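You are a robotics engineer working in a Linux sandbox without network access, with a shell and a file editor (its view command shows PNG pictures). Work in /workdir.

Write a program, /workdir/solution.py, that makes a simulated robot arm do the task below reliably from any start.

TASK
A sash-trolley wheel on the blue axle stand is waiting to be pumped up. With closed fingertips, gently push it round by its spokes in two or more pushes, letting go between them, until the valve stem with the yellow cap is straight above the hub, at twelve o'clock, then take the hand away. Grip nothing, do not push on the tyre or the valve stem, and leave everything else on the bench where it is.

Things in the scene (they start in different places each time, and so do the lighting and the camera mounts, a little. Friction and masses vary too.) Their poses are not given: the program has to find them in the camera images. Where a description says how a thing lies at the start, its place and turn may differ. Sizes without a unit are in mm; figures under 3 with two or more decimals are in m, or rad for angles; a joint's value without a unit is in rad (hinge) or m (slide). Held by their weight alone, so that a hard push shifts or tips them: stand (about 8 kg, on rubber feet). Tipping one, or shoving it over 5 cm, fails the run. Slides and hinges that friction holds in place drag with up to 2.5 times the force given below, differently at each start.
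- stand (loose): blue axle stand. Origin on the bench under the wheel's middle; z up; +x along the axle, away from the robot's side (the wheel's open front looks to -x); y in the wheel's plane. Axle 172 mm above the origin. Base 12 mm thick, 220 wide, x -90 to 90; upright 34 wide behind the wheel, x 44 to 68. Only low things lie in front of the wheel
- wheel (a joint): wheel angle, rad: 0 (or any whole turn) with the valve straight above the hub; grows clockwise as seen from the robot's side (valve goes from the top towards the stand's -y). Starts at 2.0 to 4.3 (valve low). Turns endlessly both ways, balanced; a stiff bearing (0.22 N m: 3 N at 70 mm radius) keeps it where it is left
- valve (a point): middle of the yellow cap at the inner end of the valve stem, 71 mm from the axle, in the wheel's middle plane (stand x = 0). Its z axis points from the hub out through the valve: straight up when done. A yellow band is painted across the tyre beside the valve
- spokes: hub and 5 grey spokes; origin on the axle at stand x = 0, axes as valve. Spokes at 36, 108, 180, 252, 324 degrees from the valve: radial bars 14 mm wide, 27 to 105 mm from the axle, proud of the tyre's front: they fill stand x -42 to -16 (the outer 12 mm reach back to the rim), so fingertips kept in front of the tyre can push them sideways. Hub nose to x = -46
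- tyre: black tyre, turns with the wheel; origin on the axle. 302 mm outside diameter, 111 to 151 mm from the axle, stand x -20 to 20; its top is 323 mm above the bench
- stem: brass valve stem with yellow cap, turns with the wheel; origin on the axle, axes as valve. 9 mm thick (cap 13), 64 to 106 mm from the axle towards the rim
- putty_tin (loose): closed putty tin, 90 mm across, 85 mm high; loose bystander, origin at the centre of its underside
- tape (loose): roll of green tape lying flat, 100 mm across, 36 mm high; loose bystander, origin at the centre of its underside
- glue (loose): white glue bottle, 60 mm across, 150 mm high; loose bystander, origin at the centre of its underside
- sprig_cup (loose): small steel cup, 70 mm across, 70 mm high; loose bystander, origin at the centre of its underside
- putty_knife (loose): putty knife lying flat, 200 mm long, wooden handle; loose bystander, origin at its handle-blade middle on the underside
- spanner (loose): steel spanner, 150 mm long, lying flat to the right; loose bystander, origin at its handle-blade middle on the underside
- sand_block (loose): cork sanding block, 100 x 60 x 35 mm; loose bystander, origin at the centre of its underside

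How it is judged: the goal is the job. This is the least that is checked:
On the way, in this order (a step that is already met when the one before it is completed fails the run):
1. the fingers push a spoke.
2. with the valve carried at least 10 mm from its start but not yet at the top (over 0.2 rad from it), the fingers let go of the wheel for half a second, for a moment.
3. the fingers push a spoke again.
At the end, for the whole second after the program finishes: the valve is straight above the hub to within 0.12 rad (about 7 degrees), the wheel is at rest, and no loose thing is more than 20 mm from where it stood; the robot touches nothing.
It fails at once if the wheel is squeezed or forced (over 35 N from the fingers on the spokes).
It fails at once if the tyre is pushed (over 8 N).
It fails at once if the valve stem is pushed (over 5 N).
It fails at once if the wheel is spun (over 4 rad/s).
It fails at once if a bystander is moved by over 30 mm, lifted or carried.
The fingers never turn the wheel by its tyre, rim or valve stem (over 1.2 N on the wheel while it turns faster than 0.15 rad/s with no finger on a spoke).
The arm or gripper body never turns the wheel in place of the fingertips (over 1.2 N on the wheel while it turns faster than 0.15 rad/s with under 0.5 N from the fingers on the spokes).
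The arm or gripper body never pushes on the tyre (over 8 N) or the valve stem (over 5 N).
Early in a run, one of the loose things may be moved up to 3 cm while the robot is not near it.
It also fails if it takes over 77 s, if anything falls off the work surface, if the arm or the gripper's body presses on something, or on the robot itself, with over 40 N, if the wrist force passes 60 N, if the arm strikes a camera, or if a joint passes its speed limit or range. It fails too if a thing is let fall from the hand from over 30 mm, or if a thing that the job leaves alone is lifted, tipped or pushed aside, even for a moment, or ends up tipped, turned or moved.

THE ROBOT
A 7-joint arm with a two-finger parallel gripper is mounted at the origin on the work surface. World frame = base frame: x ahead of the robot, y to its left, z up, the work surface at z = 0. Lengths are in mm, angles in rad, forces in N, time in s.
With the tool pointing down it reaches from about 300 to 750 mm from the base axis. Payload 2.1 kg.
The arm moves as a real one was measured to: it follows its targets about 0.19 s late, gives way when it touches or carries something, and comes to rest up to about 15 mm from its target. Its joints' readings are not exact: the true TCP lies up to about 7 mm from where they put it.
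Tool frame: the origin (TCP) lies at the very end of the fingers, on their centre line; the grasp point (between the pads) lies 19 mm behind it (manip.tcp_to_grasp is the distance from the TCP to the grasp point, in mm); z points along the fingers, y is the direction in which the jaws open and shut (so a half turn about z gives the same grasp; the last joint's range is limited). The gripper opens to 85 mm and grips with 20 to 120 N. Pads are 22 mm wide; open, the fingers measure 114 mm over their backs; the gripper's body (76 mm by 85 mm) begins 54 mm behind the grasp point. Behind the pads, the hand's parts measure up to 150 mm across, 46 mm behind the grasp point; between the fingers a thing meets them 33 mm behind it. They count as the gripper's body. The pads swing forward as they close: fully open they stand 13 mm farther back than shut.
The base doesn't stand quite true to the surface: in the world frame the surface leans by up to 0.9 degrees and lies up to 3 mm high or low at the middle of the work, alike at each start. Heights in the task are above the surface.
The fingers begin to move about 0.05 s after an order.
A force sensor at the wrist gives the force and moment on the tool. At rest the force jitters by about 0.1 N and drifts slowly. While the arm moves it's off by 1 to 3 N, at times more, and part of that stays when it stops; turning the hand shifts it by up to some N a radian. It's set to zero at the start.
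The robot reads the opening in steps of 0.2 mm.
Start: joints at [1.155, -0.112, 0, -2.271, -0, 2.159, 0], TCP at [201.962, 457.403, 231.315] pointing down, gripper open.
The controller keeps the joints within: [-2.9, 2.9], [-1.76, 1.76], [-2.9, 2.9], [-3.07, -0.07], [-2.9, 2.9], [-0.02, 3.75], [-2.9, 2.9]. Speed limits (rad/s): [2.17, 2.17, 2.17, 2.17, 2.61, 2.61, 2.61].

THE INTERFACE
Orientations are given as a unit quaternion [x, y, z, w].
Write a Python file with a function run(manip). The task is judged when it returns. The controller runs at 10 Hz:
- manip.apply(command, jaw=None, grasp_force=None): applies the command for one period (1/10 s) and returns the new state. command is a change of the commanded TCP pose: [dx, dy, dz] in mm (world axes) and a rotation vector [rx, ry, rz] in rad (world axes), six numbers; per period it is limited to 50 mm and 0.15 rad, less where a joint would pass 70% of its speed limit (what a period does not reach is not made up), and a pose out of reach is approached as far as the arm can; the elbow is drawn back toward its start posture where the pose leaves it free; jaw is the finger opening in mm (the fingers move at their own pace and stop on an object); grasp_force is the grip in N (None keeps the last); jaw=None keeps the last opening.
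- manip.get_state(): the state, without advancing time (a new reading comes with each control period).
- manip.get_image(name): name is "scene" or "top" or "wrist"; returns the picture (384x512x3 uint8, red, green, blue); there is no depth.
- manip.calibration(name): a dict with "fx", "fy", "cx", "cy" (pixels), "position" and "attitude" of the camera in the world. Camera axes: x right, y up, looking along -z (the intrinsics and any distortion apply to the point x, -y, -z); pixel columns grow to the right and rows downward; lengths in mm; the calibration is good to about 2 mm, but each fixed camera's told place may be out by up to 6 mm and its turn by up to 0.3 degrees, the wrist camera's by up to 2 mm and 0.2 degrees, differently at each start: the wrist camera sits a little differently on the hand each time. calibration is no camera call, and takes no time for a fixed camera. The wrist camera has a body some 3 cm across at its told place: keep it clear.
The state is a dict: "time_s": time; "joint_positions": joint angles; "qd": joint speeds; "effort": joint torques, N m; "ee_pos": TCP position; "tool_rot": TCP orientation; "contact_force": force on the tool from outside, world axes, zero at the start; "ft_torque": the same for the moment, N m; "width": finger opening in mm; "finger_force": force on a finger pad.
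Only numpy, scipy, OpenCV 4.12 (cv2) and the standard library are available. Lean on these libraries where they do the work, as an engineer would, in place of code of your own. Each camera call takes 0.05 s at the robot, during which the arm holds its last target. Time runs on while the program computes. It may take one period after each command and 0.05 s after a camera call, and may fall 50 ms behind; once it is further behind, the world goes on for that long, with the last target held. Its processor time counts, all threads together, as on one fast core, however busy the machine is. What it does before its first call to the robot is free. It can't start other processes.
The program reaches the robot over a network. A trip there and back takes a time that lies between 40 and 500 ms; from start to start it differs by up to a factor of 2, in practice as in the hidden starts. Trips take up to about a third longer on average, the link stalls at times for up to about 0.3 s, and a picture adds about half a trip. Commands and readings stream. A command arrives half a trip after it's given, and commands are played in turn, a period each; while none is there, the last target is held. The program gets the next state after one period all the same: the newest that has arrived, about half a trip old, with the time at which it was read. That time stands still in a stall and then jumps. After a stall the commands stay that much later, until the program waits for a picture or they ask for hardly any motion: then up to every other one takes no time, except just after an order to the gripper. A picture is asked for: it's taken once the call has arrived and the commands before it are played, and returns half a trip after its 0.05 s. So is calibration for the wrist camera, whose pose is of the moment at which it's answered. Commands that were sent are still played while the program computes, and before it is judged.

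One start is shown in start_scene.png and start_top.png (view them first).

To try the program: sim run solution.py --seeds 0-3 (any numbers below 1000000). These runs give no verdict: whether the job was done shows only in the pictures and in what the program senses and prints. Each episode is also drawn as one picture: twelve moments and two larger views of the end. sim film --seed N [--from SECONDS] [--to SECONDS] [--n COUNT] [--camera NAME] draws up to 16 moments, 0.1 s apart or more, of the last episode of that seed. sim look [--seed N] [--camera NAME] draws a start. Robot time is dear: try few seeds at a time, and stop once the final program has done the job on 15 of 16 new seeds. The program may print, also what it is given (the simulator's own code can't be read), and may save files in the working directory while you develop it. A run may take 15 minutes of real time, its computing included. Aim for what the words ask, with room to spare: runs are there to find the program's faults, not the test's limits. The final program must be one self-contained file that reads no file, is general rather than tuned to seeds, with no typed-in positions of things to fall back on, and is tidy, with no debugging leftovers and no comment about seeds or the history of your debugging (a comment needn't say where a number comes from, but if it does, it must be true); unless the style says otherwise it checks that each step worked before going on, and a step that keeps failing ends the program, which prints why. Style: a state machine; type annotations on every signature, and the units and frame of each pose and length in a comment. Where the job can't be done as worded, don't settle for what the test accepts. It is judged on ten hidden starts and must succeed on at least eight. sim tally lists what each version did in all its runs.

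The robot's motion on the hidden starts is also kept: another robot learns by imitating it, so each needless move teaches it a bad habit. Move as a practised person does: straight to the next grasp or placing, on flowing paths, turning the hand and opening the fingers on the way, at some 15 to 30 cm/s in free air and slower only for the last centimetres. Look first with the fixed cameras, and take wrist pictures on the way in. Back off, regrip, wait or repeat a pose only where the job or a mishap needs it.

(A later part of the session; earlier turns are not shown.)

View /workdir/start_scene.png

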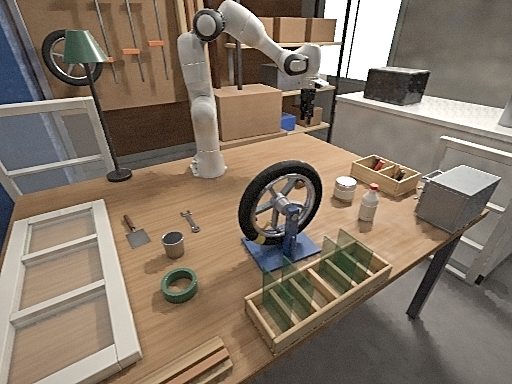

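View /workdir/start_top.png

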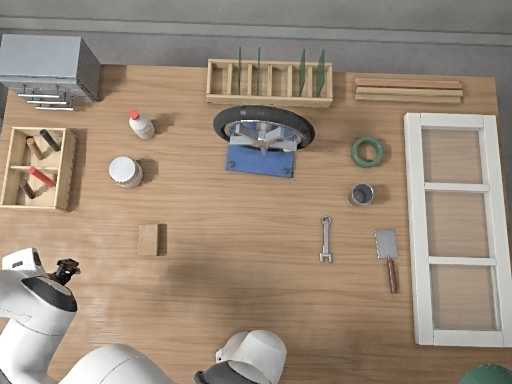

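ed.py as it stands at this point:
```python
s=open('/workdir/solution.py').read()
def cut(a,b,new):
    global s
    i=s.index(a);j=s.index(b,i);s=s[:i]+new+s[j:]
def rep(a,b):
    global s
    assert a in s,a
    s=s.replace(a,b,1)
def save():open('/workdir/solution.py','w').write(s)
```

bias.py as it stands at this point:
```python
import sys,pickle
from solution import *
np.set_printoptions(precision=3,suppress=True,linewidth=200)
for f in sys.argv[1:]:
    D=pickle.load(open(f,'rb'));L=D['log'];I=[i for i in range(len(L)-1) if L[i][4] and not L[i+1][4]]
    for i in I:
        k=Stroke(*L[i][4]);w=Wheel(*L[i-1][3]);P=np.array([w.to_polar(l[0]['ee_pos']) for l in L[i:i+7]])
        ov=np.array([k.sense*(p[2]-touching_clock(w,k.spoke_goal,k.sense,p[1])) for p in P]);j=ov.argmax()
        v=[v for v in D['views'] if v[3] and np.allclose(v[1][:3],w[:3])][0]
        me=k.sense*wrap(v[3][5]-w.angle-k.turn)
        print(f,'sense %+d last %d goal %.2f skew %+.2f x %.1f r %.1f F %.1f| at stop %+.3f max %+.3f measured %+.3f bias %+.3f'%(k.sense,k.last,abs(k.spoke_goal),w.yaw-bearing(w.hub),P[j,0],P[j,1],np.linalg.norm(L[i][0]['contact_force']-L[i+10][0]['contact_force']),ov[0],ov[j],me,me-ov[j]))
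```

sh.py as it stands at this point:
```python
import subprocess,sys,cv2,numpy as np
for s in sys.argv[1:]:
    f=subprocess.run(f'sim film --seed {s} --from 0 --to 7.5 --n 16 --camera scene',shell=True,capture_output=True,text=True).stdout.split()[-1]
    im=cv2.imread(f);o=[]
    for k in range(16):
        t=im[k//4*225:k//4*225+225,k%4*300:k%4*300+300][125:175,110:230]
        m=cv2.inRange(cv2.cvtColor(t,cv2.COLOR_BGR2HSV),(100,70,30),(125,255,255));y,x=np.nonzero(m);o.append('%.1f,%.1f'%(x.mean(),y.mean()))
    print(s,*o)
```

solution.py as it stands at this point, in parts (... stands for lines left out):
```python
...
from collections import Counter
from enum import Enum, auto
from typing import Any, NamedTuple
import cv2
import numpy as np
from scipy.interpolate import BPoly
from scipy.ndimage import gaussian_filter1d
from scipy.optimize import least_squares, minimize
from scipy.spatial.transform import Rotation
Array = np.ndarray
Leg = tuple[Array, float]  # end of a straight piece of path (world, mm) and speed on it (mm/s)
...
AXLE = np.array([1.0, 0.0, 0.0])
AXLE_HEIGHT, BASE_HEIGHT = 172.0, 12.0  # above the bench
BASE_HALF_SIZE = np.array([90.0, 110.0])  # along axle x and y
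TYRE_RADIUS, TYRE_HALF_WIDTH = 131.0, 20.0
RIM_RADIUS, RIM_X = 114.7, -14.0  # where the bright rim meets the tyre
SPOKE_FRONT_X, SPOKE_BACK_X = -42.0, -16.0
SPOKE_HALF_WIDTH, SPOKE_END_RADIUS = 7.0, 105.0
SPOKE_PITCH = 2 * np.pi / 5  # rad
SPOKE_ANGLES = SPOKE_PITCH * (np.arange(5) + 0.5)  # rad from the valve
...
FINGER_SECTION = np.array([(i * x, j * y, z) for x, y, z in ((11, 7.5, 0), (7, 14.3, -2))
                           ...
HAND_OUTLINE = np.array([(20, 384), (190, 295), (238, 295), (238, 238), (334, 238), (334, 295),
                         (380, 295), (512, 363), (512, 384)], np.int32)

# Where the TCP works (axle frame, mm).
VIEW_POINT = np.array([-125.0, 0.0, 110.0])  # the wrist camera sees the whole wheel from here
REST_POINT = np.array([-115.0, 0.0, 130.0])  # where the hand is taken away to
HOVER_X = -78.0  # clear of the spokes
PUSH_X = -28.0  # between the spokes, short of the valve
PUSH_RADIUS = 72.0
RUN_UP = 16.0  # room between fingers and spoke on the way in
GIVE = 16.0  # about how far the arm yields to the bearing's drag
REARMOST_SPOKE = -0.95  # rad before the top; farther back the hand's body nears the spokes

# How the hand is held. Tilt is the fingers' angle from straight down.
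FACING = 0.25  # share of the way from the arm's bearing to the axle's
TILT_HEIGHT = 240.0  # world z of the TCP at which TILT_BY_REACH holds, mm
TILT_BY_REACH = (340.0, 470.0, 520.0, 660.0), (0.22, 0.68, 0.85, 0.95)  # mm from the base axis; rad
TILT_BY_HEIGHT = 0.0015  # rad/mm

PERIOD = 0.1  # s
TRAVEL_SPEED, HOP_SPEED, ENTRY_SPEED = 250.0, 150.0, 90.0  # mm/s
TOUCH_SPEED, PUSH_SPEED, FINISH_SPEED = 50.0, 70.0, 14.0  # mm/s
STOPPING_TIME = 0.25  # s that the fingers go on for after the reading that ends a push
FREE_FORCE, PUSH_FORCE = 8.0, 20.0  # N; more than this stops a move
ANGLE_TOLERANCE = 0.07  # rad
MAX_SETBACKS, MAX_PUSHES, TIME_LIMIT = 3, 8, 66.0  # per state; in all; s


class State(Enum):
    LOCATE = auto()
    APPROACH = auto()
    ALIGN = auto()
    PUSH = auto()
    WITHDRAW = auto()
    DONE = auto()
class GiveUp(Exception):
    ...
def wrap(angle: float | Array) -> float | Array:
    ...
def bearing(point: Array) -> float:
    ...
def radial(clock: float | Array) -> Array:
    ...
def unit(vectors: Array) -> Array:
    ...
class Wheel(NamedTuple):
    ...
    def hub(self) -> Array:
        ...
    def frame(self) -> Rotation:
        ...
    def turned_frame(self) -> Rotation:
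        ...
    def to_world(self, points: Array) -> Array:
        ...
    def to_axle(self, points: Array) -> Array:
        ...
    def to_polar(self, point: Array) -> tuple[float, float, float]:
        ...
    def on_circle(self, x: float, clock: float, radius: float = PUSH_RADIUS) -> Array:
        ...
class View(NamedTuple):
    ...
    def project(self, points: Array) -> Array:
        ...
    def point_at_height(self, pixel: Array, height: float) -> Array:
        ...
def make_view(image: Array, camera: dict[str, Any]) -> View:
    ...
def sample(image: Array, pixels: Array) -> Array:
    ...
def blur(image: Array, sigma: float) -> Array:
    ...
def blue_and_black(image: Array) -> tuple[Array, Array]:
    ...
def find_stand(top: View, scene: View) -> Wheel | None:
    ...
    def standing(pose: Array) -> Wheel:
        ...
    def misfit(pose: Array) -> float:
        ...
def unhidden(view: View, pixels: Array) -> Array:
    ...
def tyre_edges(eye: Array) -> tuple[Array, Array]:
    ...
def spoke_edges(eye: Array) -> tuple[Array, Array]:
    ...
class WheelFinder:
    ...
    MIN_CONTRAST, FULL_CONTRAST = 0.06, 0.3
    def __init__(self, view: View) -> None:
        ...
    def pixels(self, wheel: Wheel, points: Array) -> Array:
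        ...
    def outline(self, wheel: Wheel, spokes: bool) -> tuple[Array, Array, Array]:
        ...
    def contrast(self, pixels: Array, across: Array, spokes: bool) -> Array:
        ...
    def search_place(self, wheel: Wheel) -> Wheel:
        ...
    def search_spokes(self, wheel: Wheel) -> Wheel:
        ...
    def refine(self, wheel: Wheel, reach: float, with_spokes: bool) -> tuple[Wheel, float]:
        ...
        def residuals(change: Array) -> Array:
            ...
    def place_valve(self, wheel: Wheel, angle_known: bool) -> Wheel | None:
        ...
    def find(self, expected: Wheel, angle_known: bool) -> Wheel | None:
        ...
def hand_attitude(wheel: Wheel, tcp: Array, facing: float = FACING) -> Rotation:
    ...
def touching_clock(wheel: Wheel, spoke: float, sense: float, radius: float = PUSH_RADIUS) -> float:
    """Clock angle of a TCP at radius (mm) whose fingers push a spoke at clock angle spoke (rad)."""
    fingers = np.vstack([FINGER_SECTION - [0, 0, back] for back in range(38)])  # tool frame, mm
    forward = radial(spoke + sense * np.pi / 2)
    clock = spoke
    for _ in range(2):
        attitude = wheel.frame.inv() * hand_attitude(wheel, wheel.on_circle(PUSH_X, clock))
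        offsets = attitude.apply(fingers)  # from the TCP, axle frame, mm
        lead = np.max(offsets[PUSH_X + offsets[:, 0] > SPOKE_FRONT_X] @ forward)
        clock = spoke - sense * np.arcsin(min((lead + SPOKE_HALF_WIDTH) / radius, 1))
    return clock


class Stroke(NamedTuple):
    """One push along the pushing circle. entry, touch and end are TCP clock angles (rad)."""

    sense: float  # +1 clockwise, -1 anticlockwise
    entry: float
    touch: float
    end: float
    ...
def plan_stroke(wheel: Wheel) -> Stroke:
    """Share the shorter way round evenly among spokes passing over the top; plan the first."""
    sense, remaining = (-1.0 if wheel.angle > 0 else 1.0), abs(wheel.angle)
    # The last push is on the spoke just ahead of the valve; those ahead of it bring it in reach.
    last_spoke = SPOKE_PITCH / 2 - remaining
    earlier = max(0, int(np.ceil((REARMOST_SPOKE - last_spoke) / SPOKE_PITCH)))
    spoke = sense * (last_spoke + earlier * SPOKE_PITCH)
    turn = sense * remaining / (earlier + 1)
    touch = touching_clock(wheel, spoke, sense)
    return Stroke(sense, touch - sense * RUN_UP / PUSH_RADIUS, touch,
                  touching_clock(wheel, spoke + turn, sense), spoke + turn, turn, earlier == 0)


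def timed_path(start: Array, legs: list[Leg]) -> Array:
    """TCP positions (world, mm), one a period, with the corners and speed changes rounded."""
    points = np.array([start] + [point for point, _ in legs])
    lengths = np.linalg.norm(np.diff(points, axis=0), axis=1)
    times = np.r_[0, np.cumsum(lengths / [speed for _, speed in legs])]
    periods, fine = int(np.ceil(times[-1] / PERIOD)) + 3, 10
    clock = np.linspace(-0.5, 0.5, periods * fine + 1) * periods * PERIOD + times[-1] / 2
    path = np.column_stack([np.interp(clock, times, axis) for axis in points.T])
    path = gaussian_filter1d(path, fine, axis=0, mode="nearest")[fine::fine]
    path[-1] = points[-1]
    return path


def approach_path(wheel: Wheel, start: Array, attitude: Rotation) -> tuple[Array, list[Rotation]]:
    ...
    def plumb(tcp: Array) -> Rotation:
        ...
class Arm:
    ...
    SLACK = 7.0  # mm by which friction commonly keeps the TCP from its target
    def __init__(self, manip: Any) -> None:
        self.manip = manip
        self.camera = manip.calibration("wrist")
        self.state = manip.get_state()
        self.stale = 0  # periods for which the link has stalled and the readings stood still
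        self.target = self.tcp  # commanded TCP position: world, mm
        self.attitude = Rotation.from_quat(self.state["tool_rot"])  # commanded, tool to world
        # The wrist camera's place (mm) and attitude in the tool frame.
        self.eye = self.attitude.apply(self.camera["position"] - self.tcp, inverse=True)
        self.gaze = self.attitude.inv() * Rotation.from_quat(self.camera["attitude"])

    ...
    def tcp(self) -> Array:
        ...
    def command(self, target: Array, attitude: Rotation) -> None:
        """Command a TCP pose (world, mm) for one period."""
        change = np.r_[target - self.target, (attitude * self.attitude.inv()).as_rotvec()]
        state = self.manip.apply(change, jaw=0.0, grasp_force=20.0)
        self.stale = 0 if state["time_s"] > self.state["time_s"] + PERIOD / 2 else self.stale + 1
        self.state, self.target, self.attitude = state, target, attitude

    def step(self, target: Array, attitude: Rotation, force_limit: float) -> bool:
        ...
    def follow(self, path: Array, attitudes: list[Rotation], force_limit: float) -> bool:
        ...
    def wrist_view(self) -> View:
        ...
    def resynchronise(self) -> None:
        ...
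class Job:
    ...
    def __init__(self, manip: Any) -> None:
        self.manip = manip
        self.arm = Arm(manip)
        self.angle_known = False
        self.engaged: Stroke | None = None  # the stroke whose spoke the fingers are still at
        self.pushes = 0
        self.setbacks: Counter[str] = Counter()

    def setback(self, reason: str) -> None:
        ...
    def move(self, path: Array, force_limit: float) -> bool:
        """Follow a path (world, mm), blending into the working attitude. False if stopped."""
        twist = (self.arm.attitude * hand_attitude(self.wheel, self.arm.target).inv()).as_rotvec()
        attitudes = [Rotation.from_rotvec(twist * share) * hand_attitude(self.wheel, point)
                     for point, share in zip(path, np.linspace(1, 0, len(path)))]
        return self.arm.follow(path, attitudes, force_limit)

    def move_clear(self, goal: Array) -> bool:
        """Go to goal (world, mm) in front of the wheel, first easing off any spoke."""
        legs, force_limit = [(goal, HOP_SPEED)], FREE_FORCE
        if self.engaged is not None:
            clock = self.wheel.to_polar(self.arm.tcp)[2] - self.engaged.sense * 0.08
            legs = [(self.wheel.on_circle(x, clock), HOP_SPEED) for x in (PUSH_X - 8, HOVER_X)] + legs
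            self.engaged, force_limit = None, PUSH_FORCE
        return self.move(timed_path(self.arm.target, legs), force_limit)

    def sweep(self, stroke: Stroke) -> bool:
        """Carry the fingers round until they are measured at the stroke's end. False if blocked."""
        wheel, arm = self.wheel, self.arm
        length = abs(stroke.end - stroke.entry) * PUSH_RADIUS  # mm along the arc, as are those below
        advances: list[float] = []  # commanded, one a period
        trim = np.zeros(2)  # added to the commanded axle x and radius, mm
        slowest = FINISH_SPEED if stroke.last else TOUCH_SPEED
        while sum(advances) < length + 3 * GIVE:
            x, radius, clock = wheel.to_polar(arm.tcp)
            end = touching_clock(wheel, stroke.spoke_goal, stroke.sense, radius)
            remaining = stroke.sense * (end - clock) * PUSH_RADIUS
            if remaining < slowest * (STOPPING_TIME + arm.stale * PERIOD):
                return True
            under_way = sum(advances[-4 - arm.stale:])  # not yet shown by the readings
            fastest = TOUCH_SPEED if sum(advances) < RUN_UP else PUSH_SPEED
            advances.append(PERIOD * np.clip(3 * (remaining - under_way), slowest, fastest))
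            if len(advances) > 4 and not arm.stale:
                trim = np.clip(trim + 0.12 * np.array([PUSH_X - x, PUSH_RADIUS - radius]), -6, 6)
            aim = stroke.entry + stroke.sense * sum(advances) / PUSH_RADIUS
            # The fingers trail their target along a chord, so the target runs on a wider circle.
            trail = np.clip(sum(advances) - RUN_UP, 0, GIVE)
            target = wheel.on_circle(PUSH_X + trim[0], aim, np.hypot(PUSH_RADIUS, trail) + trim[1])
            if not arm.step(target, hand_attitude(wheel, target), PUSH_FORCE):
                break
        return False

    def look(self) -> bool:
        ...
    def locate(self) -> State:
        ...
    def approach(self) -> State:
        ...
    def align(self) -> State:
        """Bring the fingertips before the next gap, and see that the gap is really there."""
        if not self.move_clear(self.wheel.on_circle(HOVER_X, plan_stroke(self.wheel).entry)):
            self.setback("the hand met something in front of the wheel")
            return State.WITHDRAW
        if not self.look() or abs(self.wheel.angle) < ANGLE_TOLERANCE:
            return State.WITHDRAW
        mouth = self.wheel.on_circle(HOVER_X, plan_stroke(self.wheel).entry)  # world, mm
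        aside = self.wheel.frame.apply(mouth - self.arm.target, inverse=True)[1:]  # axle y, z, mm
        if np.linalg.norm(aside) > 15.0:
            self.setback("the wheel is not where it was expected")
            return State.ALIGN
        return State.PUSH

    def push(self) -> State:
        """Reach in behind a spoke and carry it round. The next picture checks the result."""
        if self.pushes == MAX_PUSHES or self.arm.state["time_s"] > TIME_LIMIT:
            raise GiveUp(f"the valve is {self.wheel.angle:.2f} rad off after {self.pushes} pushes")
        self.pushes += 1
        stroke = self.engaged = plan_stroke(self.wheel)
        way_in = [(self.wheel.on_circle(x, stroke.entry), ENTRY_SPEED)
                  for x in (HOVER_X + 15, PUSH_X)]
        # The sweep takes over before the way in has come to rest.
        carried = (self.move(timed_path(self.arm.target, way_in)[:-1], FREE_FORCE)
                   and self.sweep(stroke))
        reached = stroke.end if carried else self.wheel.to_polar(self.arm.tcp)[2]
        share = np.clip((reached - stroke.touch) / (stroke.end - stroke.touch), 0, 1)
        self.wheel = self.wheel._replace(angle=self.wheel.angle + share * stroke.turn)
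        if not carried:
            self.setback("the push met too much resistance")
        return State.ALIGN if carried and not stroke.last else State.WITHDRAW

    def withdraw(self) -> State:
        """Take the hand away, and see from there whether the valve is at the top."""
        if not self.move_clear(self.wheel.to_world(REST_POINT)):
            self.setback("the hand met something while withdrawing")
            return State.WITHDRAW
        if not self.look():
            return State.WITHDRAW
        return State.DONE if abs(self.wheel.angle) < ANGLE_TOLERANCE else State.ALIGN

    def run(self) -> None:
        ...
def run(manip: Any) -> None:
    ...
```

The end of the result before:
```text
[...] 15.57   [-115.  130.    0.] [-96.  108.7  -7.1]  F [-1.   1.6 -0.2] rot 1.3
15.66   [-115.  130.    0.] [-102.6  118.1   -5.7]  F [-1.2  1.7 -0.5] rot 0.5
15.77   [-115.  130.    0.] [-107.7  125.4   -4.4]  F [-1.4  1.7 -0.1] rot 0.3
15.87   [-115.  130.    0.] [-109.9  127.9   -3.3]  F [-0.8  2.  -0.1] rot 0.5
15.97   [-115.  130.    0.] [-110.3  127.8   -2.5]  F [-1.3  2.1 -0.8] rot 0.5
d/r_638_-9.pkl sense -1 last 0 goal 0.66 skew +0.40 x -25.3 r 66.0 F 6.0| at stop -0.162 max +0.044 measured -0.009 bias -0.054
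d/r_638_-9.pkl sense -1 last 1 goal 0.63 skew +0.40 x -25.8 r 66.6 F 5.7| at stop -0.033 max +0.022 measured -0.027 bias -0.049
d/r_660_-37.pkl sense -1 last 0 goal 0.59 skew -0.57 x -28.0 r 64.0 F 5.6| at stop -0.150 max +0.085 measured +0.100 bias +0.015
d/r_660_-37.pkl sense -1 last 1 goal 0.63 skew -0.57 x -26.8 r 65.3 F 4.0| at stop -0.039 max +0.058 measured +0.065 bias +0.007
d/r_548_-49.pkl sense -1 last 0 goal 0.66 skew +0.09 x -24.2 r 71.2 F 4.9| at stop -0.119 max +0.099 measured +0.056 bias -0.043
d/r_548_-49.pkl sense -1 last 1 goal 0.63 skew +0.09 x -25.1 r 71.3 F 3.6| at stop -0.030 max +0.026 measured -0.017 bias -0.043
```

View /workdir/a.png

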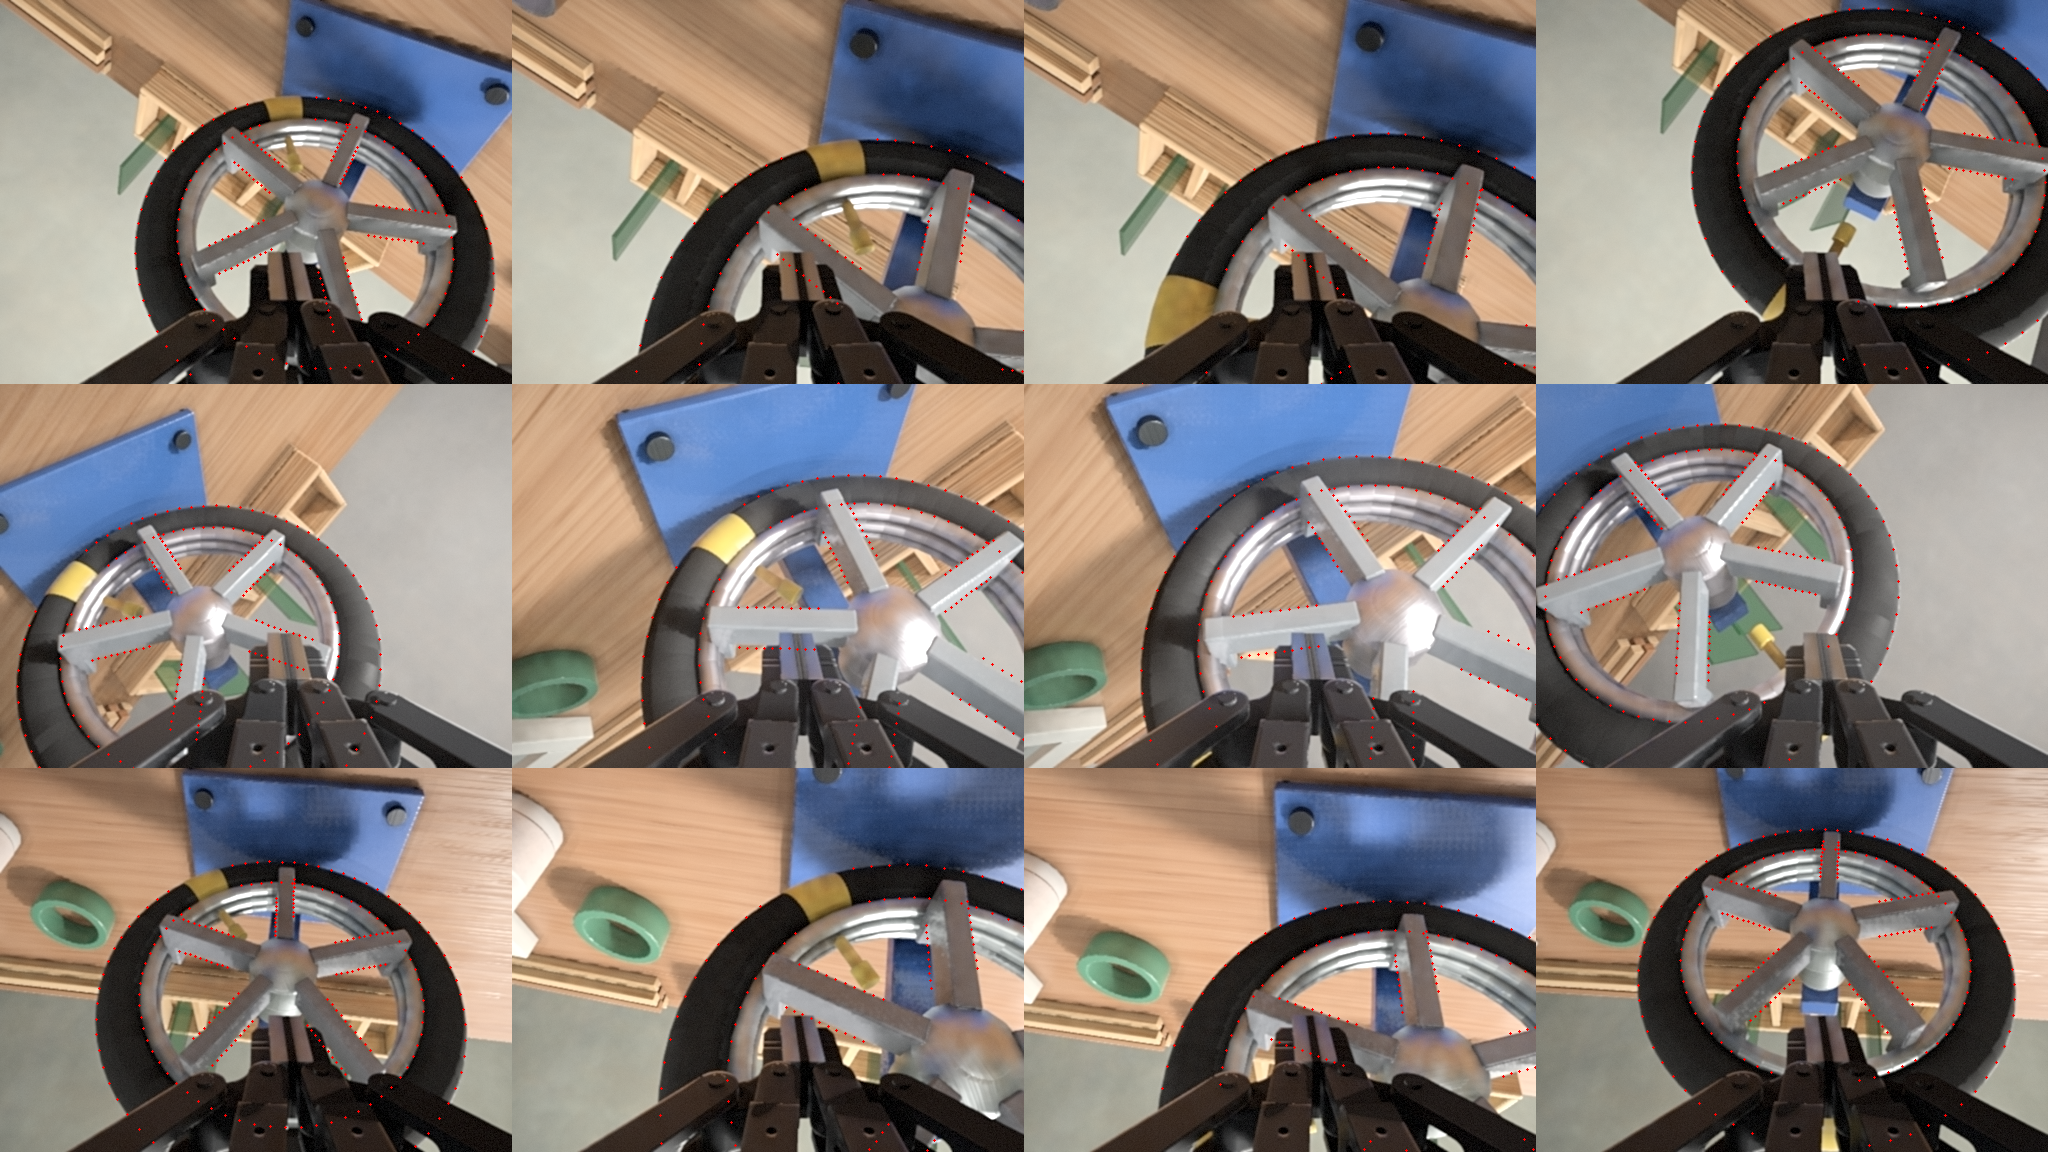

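```bash
cd /workdir; python3 - <<'E'
from ed import *
cut("    def move_clear","    def sweep",'''    def move_and_look(self, goal: Array) -> bool:
        """Ease off any spoke, go to goal (world, mm) before the wheel, and measure the wheel."""
        stroke, self.engaged = self.engaged, None
        legs, force_limit = [(goal, HOP_SPEED)], FREE_FORCE
        if stroke is not None:
            clock = self.wheel.to_polar(self.arm.tcp)[2] - stroke.sense * 0.08
            legs[:0] = [(self.wheel.on_circle(x, clock), HOP_SPEED) for x in (PUSH_X - 8, HOVER_X)]
            force_limit = PUSH_FORCE
        self.arm.track = [self.arm.tcp]
        arrived = self.move(timed_path(self.arm.target, legs), force_limit)
        if stroke is not None:  # the wheel has gone as far round as the fingers got
            beyond = max(-abs(stroke.turn), *(overrun(self.wheel, stroke, tcp)
                                              for tcp in self.arm.track[:8]))
            self.wheel = self.wheel._replace(angle=self.wheel.angle + stroke.sense * beyond)
        if not arrived:
            self.setback("the hand met something in front of the wheel")
            return False
        reckoned = self.wheel.angle
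        if not self.look():
            return False
        if stroke is not None:
            self.shortfall = np.clip(stroke.sense * wrap(reckoned - self.wheel.angle), -0.04, 0.08)
        return True

''')
rep('''            x, radius, clock = wheel.to_polar(arm.tcp)
            end = touching_clock(wheel, stroke.spoke_goal, stroke.sense, radius)
            remaining = stroke.sense * (end - clock) * PUSH_RADIUS
''','''            remaining = (self.shortfall - overrun(wheel, stroke, arm.tcp)) * PUSH_RADIUS
''')
rep("                trim = np.clip(trim + 0.12","                x, radius, _ = wheel.to_polar(arm.tcp)\n                trim = np.clip(trim + 0.12")
rep("advances[-4 - arm.stale:]","advances[-LAG_PERIODS - arm.stale:]")
rep("len(advances) > 4","len(advances) >= LAG_PERIODS")
rep("np.clip(3 * (rem","np.clip(2.3 * (rem")
rep("STOPPING_TIME =","LAG_PERIODS = 5  # from a command to its showing in the readings, while pushing\nSTOPPING_TIME =")
rep("PUSH_RADIUS = 72.0","PUSH_RADIUS = 74.0")
rep("        self.pushes = 0\n","        self.shortfall = 0.0  # rad by which the wheel turned less than the TCP's readings implied\n        self.pushes = 0\n")
rep("        self.target = self.tcp  # comm","        self.track: list[Array] = []  # measured TCP positions, one a period: world, mm\n        self.target = self.tcp  # comm")
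rep("state, target, attitude\n","state, target, attitude\n        self.track.append(self.tcp)\n")
cut("        if not self.move_clear(self.wheel.on_circle","        aside =",'''        if not self.move_and_look(next_gap(self.wheel)) or abs(self.wheel.angle) < ANGLE_TOLERANCE:
            return State.WITHDRAW
''')
cut("        aside =","        if np.linalg.norm(aside)","        aside = np.cross(next_gap(self.wheel) - self.arm.target, self.wheel.frame.apply(AXLE))  # mm\n")
cut("        reached = stroke.end","        if not carried","        self.wheel = self.wheel._replace(angle=self.wheel.angle + stroke.turn)\n")
cut("        if not self.move_clear(self.wheel.to_world(REST","        return State.DONE if",'''        if not self.move_and_look(self.wheel.to_world(REST_POINT)):
            return State.WITHDRAW
''')
rep("entry, touch and end are","entry and end are")
rep("    touch: float\n","")
cut("    touch = touching_clock","def timed_path",'''    entry = touching_clock(wheel, spoke, sense) - sense * RUN_UP / PUSH_RADIUS
    end = touching_clock(wheel, spoke + turn, sense)
    return Stroke(sense, entry, end, spoke + turn, turn, earlier == 0)


def next_gap(wheel: Wheel) -> Array:
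    """The TCP position (world, mm) from which the next stroke reaches in between the spokes."""
    return wheel.on_circle(HOVER_X, plan_stroke(wheel).entry)


def overrun(wheel: Wheel, stroke: Stroke, tcp: Array) -> float:
    """How far (rad) past its goal fingers at tcp (world, mm) hold the spoke; negative if short."""
    _, radius, clock = wheel.to_polar(tcp)
    return stroke.sense * (clock - touching_clock(wheel, stroke.spoke_goal, stroke.sense, radius))


''')
save()
E
cat solution.py tail.py > dev.py; rm d/r_*; sim run dev.py --seeds 6-13 | grep -v drawn; python3 bias.py d/r_*; sed -i 's/\[125:175,110:230\]/[120:175,100:230]/' sh.py; python3 sh.py 6 7 8 9 10 11 12 13
```

```text
seed 6: ran (24.12 s, 0.27 s of it while the program computed)
  peaks (forces smoothed over 0.04 s; joint_speed as a share of its limit): {'wrist_N': 10.9, 'joint_speed': 0.38}
  printed:
    t3.5 m0.86 [577.58  35.97 175.14  -0.04  -0.     3.02] d [21.71 -5.54  3.14 -0.04 -0.    3.02] err [ 2.35  0.5  -3.68]
    t5.0 m0.94 [576.97  38.75 175.15  -0.03  -0.     3.03] d [-0.61  2.78  0.01  0.01 -0.    0.01] err [-5.24 -1.98 -4.28]
    t10.0 m0.77 [575.24  39.3  175.44  -0.04  -0.01   1.93] d [-1.73  0.54  0.29 -0.01 -0.01  0.04] err [ 6.82  4.12 -3.94]
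    t15.4 m0.82 [574.44  39.44 176.41  -0.04  -0.01   0.75] d [-0.8   0.15  0.97 -0.   -0.    0.04] err [1.87 1.45 1.82]
    Trying again: the wheel is not where it was expected.
    t16.6 m0.84 [575.39  38.99 175.72  -0.04  -0.01   0.75] d [ 0.95 -0.45 -0.69  0.    0.    0.  ] err [ 4.05 -2.3  -3.49]
    t22.3 m0.94 [576.73  37.02 174.81  -0.04  -0.01  -0.02] d [ 1.34 -1.97 -0.91  0.01 -0.    0.06] err [ 4.31 -0.88 -1.38]
    Done: valve -0.022 rad from the top after 3 pushes.
    skew -0.10 depth [-81.33 -33.95 -32.56] r [59.11 65.66 74.39] F [ 8.97 12.32] q3 travel 2.1 q4 -2.96 q6 3.55
    d/r_576_37.pkl
seed 7: ran (18.07 s, 0.16 s of it while the program computed)
  peaks (forces smoothed over 0.04 s; joint_speed as a share of its limit): {'wrist_N': 6.66, 'joint_speed': 0.34}
  printed:
    t3.1 m0.94 [625.98 158.52 173.55   0.04   0.    -2.71] d [ 3.61 -2.94  1.55 -0.05  0.   -2.71] err [ 1.72  0.12 -3.25]
    t5.0 m0.86 [612.8  150.21 173.83   0.04   0.01  -2.72] d [-13.19  -8.31   0.28  -0.01   0.01  -0.02] err [-5.62 -1.51 -3.37]
    t10.4 m0.96 [612.33 150.16 173.54   0.05   0.    -1.33] d [-0.47 -0.05 -0.29  0.01 -0.01 -0.04] err [-4.08 -6.29 -2.51]
    t16.4 m0.95 [612.65 150.35 173.71   0.05  -0.     0.05] d [ 0.32  0.19  0.17 -0.   -0.   -0.05] err [ 6.5   2.47 -2.65]
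    Done: valve +0.049 rad from the top after 2 pushes.
    skew -0.19 depth [-27.75 -25.35 -23.84] r [63.21 68.61 70.29] F [4.14 7.03] q3 travel 1.1 q4 -2.91 q6 3.59
    d/r_612_150.pkl
seed 8: ran (17.63 s, 0.16 s of it while the program computed)
  peaks (forces smoothed over 0.04 s; joint_speed as a share of its limit): {'wrist_N': 11.14, 'joint_speed': 0.38}
  printed:
    t3.5 m0.97 [668.44 211.46 173.44   0.05   0.     2.22] d [13.49  5.72  1.44 -0.02  0.    2.22] err [ 0.54  0.81 -1.72]
    t5.1 m0.93 [667.89 211.4  175.17   0.06  -0.     2.22] d [-0.55 -0.07  1.73  0.   -0.01 -0.  ] err [-5.64  0.14 -4.05]
    t10.0 m0.87 [668.28 211.14 174.52   0.06  -0.     1.13] d [ 0.39 -0.26 -0.65  0.    0.    0.05] err [ 2.98  0.92 -1.64]
    t16.0 m0.94 [668.62 211.08 173.34   0.05  -0.    -0.03] d [ 0.34 -0.05 -1.18 -0.   -0.    0.07] err [ 6.18  2.5  -3.46]
    Done: valve -0.027 rad from the top after 2 pushes.
    skew -0.25 depth [-83.02 -31.8  -28.19] r [56.97 70.18 75.5 ] F [5.32 9.21] q3 travel 0.7 q4 -2.79 q6 3.60
    d/r_668_211.pkl
seed 9: ran (18.77 s, 0.15 s of it while the program computed)
  peaks (forces smoothed over 0.04 s; joint_speed as a share of its limit): {'wrist_N': 9.22, 'joint_speed': 0.41}
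  printed:
    t3.8 m0.94 [685.51  -4.98 174.26   0.04   0.01   2.44] d [18.51  5.89  2.26  0.02  0.01  2.44] err [-5.82  0.69 -4.64]
    t5.7 m0.95 [685.33  -5.05 175.24   0.04   0.01   2.44] d [-0.18 -0.06  0.98 -0.    0.   -0.  ] err [-4.5   5.36 -3.31]
    t11.0 m0.93 [685.71  -4.78 175.08   0.04   0.01   1.2 ] d [ 0.38  0.26 -0.16 -0.   -0.    0.06] err [-3.99  2.55 -1.14]
    t17.0 m0.96 [684.52  -4.05 173.45   0.05   0.01  -0.03] d [-1.19  0.73 -1.63  0.01  0.    0.06] err [ 7.59 -2.51 -2.48]
    Done: valve -0.030 rad from the top after 2 pushes.
    skew 0.05 depth [-28.57 -26.22 -23.86] r [56.96 60.9  71.29] F [ 9.45 10.55] q3 travel 0.9 q4 -2.88 q6 3.59
    d/r_684_-4.pkl
seed 10: ran (19.82 s, 0.21 s of it while the program computed)
  peaks (forces smoothed over 0.04 s; joint_speed as a share of its limit): {'wrist_N': 10.94, 'joint_speed': 0.35}
  printed:
    t3.9 m0.90 [ 620.48 -157.38  174.64   -0.43    0.      2.6 ] d [ 10.47 -22.03   2.64   0.     0.     2.6 ] err [-5.41 -2.29 -4.89]
    t6.2 m0.88 [ 620.45 -158.26  175.81   -0.43    0.01    2.59] d [-0.02 -0.88  1.17  0.    0.   -0.01] err [-5.28  1.37 -2.45]
    t11.8 m0.93 [ 620.77 -157.98  176.03   -0.43    0.01    1.29] d [ 0.32  0.28  0.22  0.   -0.    0.08] err [-0.61  2.51 -0.23]
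    t18.1 m0.92 [ 619.87 -157.24  175.19   -0.43   -0.01   -0.05] d [-0.9   0.74 -0.84 -0.   -0.02  0.08] err [ 6.12  4.41 -2.73]
    Done: valve -0.045 rad from the top after 2 pushes.
    skew -0.18 depth [-29.56 -28.93 -27.95] r [55.3  58.45 70.36] F [ 8.79 10.64] q3 travel 1.1 q4 -2.97 q6 3.59
    d/r_619_-157.pkl
seed 11: ran (23.88 s, 0.2 s of it while the program computed)
  peaks (forces smoothed over 0.04 s; joint_speed as a share of its limit): {'wrist_N': 12.59, 'joint_speed': 0.65}
  printed:
    t3.6 m0.90 [549.1   -7.54 173.91  -0.03  -0.     2.97] d [ 9.03  0.11  1.91 -0.01 -0.    2.97] err [ 1.44  0.72 -2.77]
    t5.2 m0.88 [540.05  20.4  175.18  -0.02  -0.     2.97] d [-9.04 27.94  1.27  0.01 -0.   -0.  ] err [-5.4   0.52 -4.53]
    Trying again: the wheel is not where it was expected.
    t6.4 m0.93 [539.8   20.24 173.86  -0.02  -0.     2.97] d [-0.26 -0.16 -1.33 -0.    0.    0.  ] err [ 1.09 -2.25 -6.57]
    t11.4 m0.84 [538.87  20.72 174.25  -0.03  -0.01   1.88] d [-0.93  0.48  0.4  -0.01 -0.    0.03] err [ 6.49  3.97 -3.69]
    t16.5 m0.92 [539.05  20.28 174.41  -0.03  -0.     0.79] d [ 0.18 -0.44  0.16  0.    0.    0.04] err [0.66 3.11 1.35]
    t22.0 m0.93 [540.27  18.69 172.97  -0.02  -0.     0.01] d [ 1.22 -1.59 -1.44  0.   -0.    0.09] err [ 5.38 -4.39  0.09]
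    Done: valve +0.010 rad from the top after 3 pushes.
    skew -0.06 depth [-50.47 -32.57 -31.84] r [58.19 64.32 77.41] F [12.1  14.18] q3 travel 4.2 q4 -2.96 q6 3.52
    d/r_540_18.pkl
seed 12: ran (17.99 s, 0.16 s of it while the program computed)
  peaks (forces smoothed over 0.04 s; joint_speed as a share of its limit): {'wrist_N': 9.44, 'joint_speed': 0.66}
  printed:
    t3.3 m0.94 [537.25   9.85 174.38  -0.14   0.     2.3 ] d [-15.35   6.61   2.38  -0.02   0.     2.3 ] err [ 1.62  2.88 -3.45]
    t4.8 m0.94 [538.35  11.23 174.58  -0.14   0.     2.29] d [ 1.11  1.38  0.2   0.    0.   -0.  ] err [-6.25  1.58 -4.17]
    t10.0 m0.95 [537.8   11.14 173.92  -0.14   0.     1.14] d [-0.55 -0.08 -0.66  0.   -0.    0.07] err [ 0.12  4.35 -0.13]
    t16.3 m0.93 [536.73  10.16 173.37  -0.14   0.     0.  ] d [-1.07 -0.98 -0.55 -0.   -0.    0.08] err [ 6.48 -3.21 -0.03]
    Done: valve +0.001 rad from the top after 2 pushes.
    skew -0.16 depth [-29.59 -27.38 -25.46] r [58.69 64.07 70.  ] F [7.23 8.58] q3 travel 3.0 q4 -2.96 q6 3.49
    d/r_536_10.pkl
seed 13: ran (23.49 s, 0.25 s of it while the program computed)
  peaks (forces smoothed over 0.04 s; joint_speed as a share of its limit): {'wrist_N': 11.9, 'joint_speed': 0.32}
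  printed:
    t3.3 m0.91 [625.78  97.53 173.83  -0.1    0.    -3.04] d [ -5.84 -24.56   1.83   0.02   0.    -3.04] err [ 0.32  0.16 -1.77]
    t4.8 m0.93 [625.98  96.62 174.51  -0.09   0.    -3.03] d [ 0.2  -0.91  0.68  0.   -0.    0.01] err [-6.01  0.12 -4.44]
    t10.2 m0.95 [625.67  96.74 174.46  -0.09   0.    -1.9 ] d [-0.32  0.12 -0.05 -0.    0.   -0.05] err [-3.2  -5.02 -1.56]
    t15.5 m0.94 [625.91  96.87 174.61  -0.09   0.    -0.91] d [ 0.24  0.13  0.15 -0.    0.   -0.08] err [-3.29 -6.17 -2.06]
    t21.5 m0.95 [626.02  97.27 174.25  -0.09   0.     0.02] d [ 0.11  0.4  -0.36  0.   -0.   -0.1 ] err [ 6.53  2.22 -2.72]
    Done: valve +0.020 rad from the top after 3 pushes.
    skew -0.25 depth [-30.63 -29.57 -26.15] r [56.83 59.67 67.89] F [10.4  12.36] q3 travel 1.2 q4 -2.90 q6 3.59
    d/r_626_97.pkl
8 run
d/r_536_10.pkl sense -1 last 0 goal 0.74 skew -0.16 x -27.3 r 61.7 F 8.1| at stop -0.154 max +0.075 measured +0.008 bias -0.067
d/r_536_10.pkl sense -1 last 1 goal 0.63 skew -0.16 x -26.2 r 64.3 F 9.1| at stop +0.028 max +0.079 measured -0.001 bias -0.080
d/r_540_18.pkl sense -1 last 0 goal 1.16 skew -0.06 x -30.6 r 59.5 F 12.7| at stop -0.115 max +0.136 measured +0.105 bias -0.031
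d/r_540_18.pkl sense -1 last 0 goal 0.95 skew -0.07 x -32.5 r 57.3 F 11.3| at stop -0.115 max +0.188 measured +0.149 bias -0.039
d/r_540_18.pkl sense -1 last 1 goal 0.63 skew -0.06 x -32.0 r 57.6 F 11.0| at stop -0.002 max +0.081 measured -0.010 bias -0.091
d/r_576_37.pkl sense -1 last 0 goal 1.12 skew -0.10 x -29.7 r 61.0 F 10.7| at stop -0.100 max +0.129 measured +0.093 bias -0.036
d/r_576_37.pkl sense -1 last 0 goal 0.92 skew -0.11 x -32.4 r 58.9 F 10.3| at stop -0.108 max +0.253 measured +0.215 bias -0.038
d/r_576_37.pkl sense -1 last 1 goal 0.63 skew -0.11 x -33.8 r 59.6 F 9.1| at stop +0.003 max +0.084 measured +0.022 bias -0.062
d/r_612_150.pkl sense +1 last 0 goal 0.52 skew -0.20 x -25.0 r 68.1 F 5.9| at stop -0.114 max +0.075 measured +0.033 bias -0.042
d/r_612_150.pkl sense +1 last 1 goal 0.63 skew -0.19 x -25.0 r 70.9 F 4.4| at stop +0.019 max +0.096 measured +0.049 bias -0.047
d/r_619_-157.pkl sense -1 last 0 goal 0.59 skew -0.18 x -29.3 r 58.6 F 9.2| at stop -0.126 max +0.085 measured +0.000 bias -0.084
d/r_619_-157.pkl sense -1 last 1 goal 0.63 skew -0.18 x -29.1 r 57.2 F 10.5| at stop +0.043 max +0.127 measured +0.045 bias -0.082
d/r_626_97.pkl sense +1 last 0 goal 1.12 skew -0.25 x -28.1 r 58.8 F 11.5| at stop -0.136 max +0.177 measured +0.123 bias -0.053
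d/r_626_97.pkl sense +1 last 0 goal 0.94 skew -0.25 x -27.6 r 57.6 F 10.2| at stop -0.110 max +0.124 measured +0.043 bias -0.081
d/r_626_97.pkl sense +1 last 1 goal 0.63 skew -0.25 x -25.6 r 58.7 F 10.0| at stop +0.044 max +0.117 measured +0.020 bias -0.097
d/r_668_211.pkl sense -1 last 0 goal 0.78 skew -0.25 x -29.1 r 58.6 F 11.4| at stop -0.155 max +0.030 measured -0.020 bias -0.050
d/r_668_211.pkl sense -1 last 1 goal 0.63 skew -0.25 x -28.2 r 56.9 F 9.2| at stop +0.006 max +0.092 measured +0.027 bias -0.066
d/r_684_-4.pkl sense -1 last 0 goal 0.67 skew +0.05 x -24.4 r 63.8 F 8.8| at stop -0.152 max +0.082 measured +0.020 bias -0.062
d/r_684_-4.pkl sense -1 last 1 goal 0.63 skew +0.05 x -24.2 r 64.1 F 7.8| at stop +0.028 max +0.091 measured +0.030 bias -0.061
6 nan,nan nan,nan nan,nan nan,nan nan,nan nan,nan nan,nan nan,nan nan,nan nan,nan nan,nan nan,nan nan,nan nan,nan nan,nan nan,nan
7 78.9,8.7 78.9,8.7 78.9,8.6 79.0,8.6 79.2,8.7 79.5,8.8 79.5,8.8 77.7,7.9 77.8,8.0 77.5,7.8 77.5,7.8 77.7,7.8 77.7,7.8 77.6,7.8 77.7,7.9 77.5,7.9
8 85.5,10.6 85.5,10.6 85.2,10.8 85.0,12.7 87.1,12.4 86.5,12.6 86.5,12.7 86.5,12.7 86.5,12.7 84.9,13.1 84.8,13.0 84.8,13.0 84.8,13.0 85.0,12.7 81.2,12.8 85.5,12.4
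9 62.3,23.8 62.3,23.8 62.3,23.9 62.2,23.8 65.0,24.9 65.0,24.8 65.1,24.8 65.2,24.8 65.2,24.8 65.2,24.8 65.1,24.8 65.1,24.8 65.1,24.8 65.1,24.8 65.1,24.7 65.0,24.7
10 38.9,24.2 38.9,24.2 38.9,24.2 38.8,24.3 38.8,24.2 38.7,24.3 38.7,24.3 38.7,24.3 36.4,26.2 36.4,26.1 36.4,26.1 36.4,26.2 36.3,26.2 36.3,26.2 36.4,26.1 36.5,26.2
11 53.8,12.5 53.8,12.5 53.8,12.5 54.0,12.5 53.9,12.5 53.9,12.5 54.1,12.6 56.5,10.3 56.5,10.3 56.5,10.3 56.4,10.3 56.4,10.3 56.4,10.3 56.5,10.3 56.5,10.3 56.4,10.3
12 56.1,11.5 56.1,11.5 56.2,11.5 56.1,11.5 56.1,11.5 56.1,11.5 56.7,10.0 56.7,10.0 56.6,10.0 56.6,10.0 56.6,10.0 56.6,10.0 56.6,10.0 56.6,10.1 56.0,10.0 56.0,10.0
13 76.8,12.4 76.8,12.4 76.7,12.5 73.4,13.2 73.5,13.2 73.6,13.2 73.7,13.2 73.7,13.2 73.7,13.2 73.6,13.2 73.6,13.2 73.6,13.2 73.6,13.2 73.6,13.2 73.5,13.3 73.5,13.3
/workdir/sh.py:7: RuntimeWarning: Mean of empty slice.
  m=cv2.inRange(cv2.cvtColor(t,cv2.COLOR_BGR2HSV),(100,70,30),(125,255,255));y,x=np.nonzero(m);o.append('%.1f,%.1f'%(x.mean(),y.mean()))
numpy/_core/_methods.py:144: RuntimeWarning: invalid value encountered in scalar divide
  ret = ret.dtype.type(ret / rcount)
```

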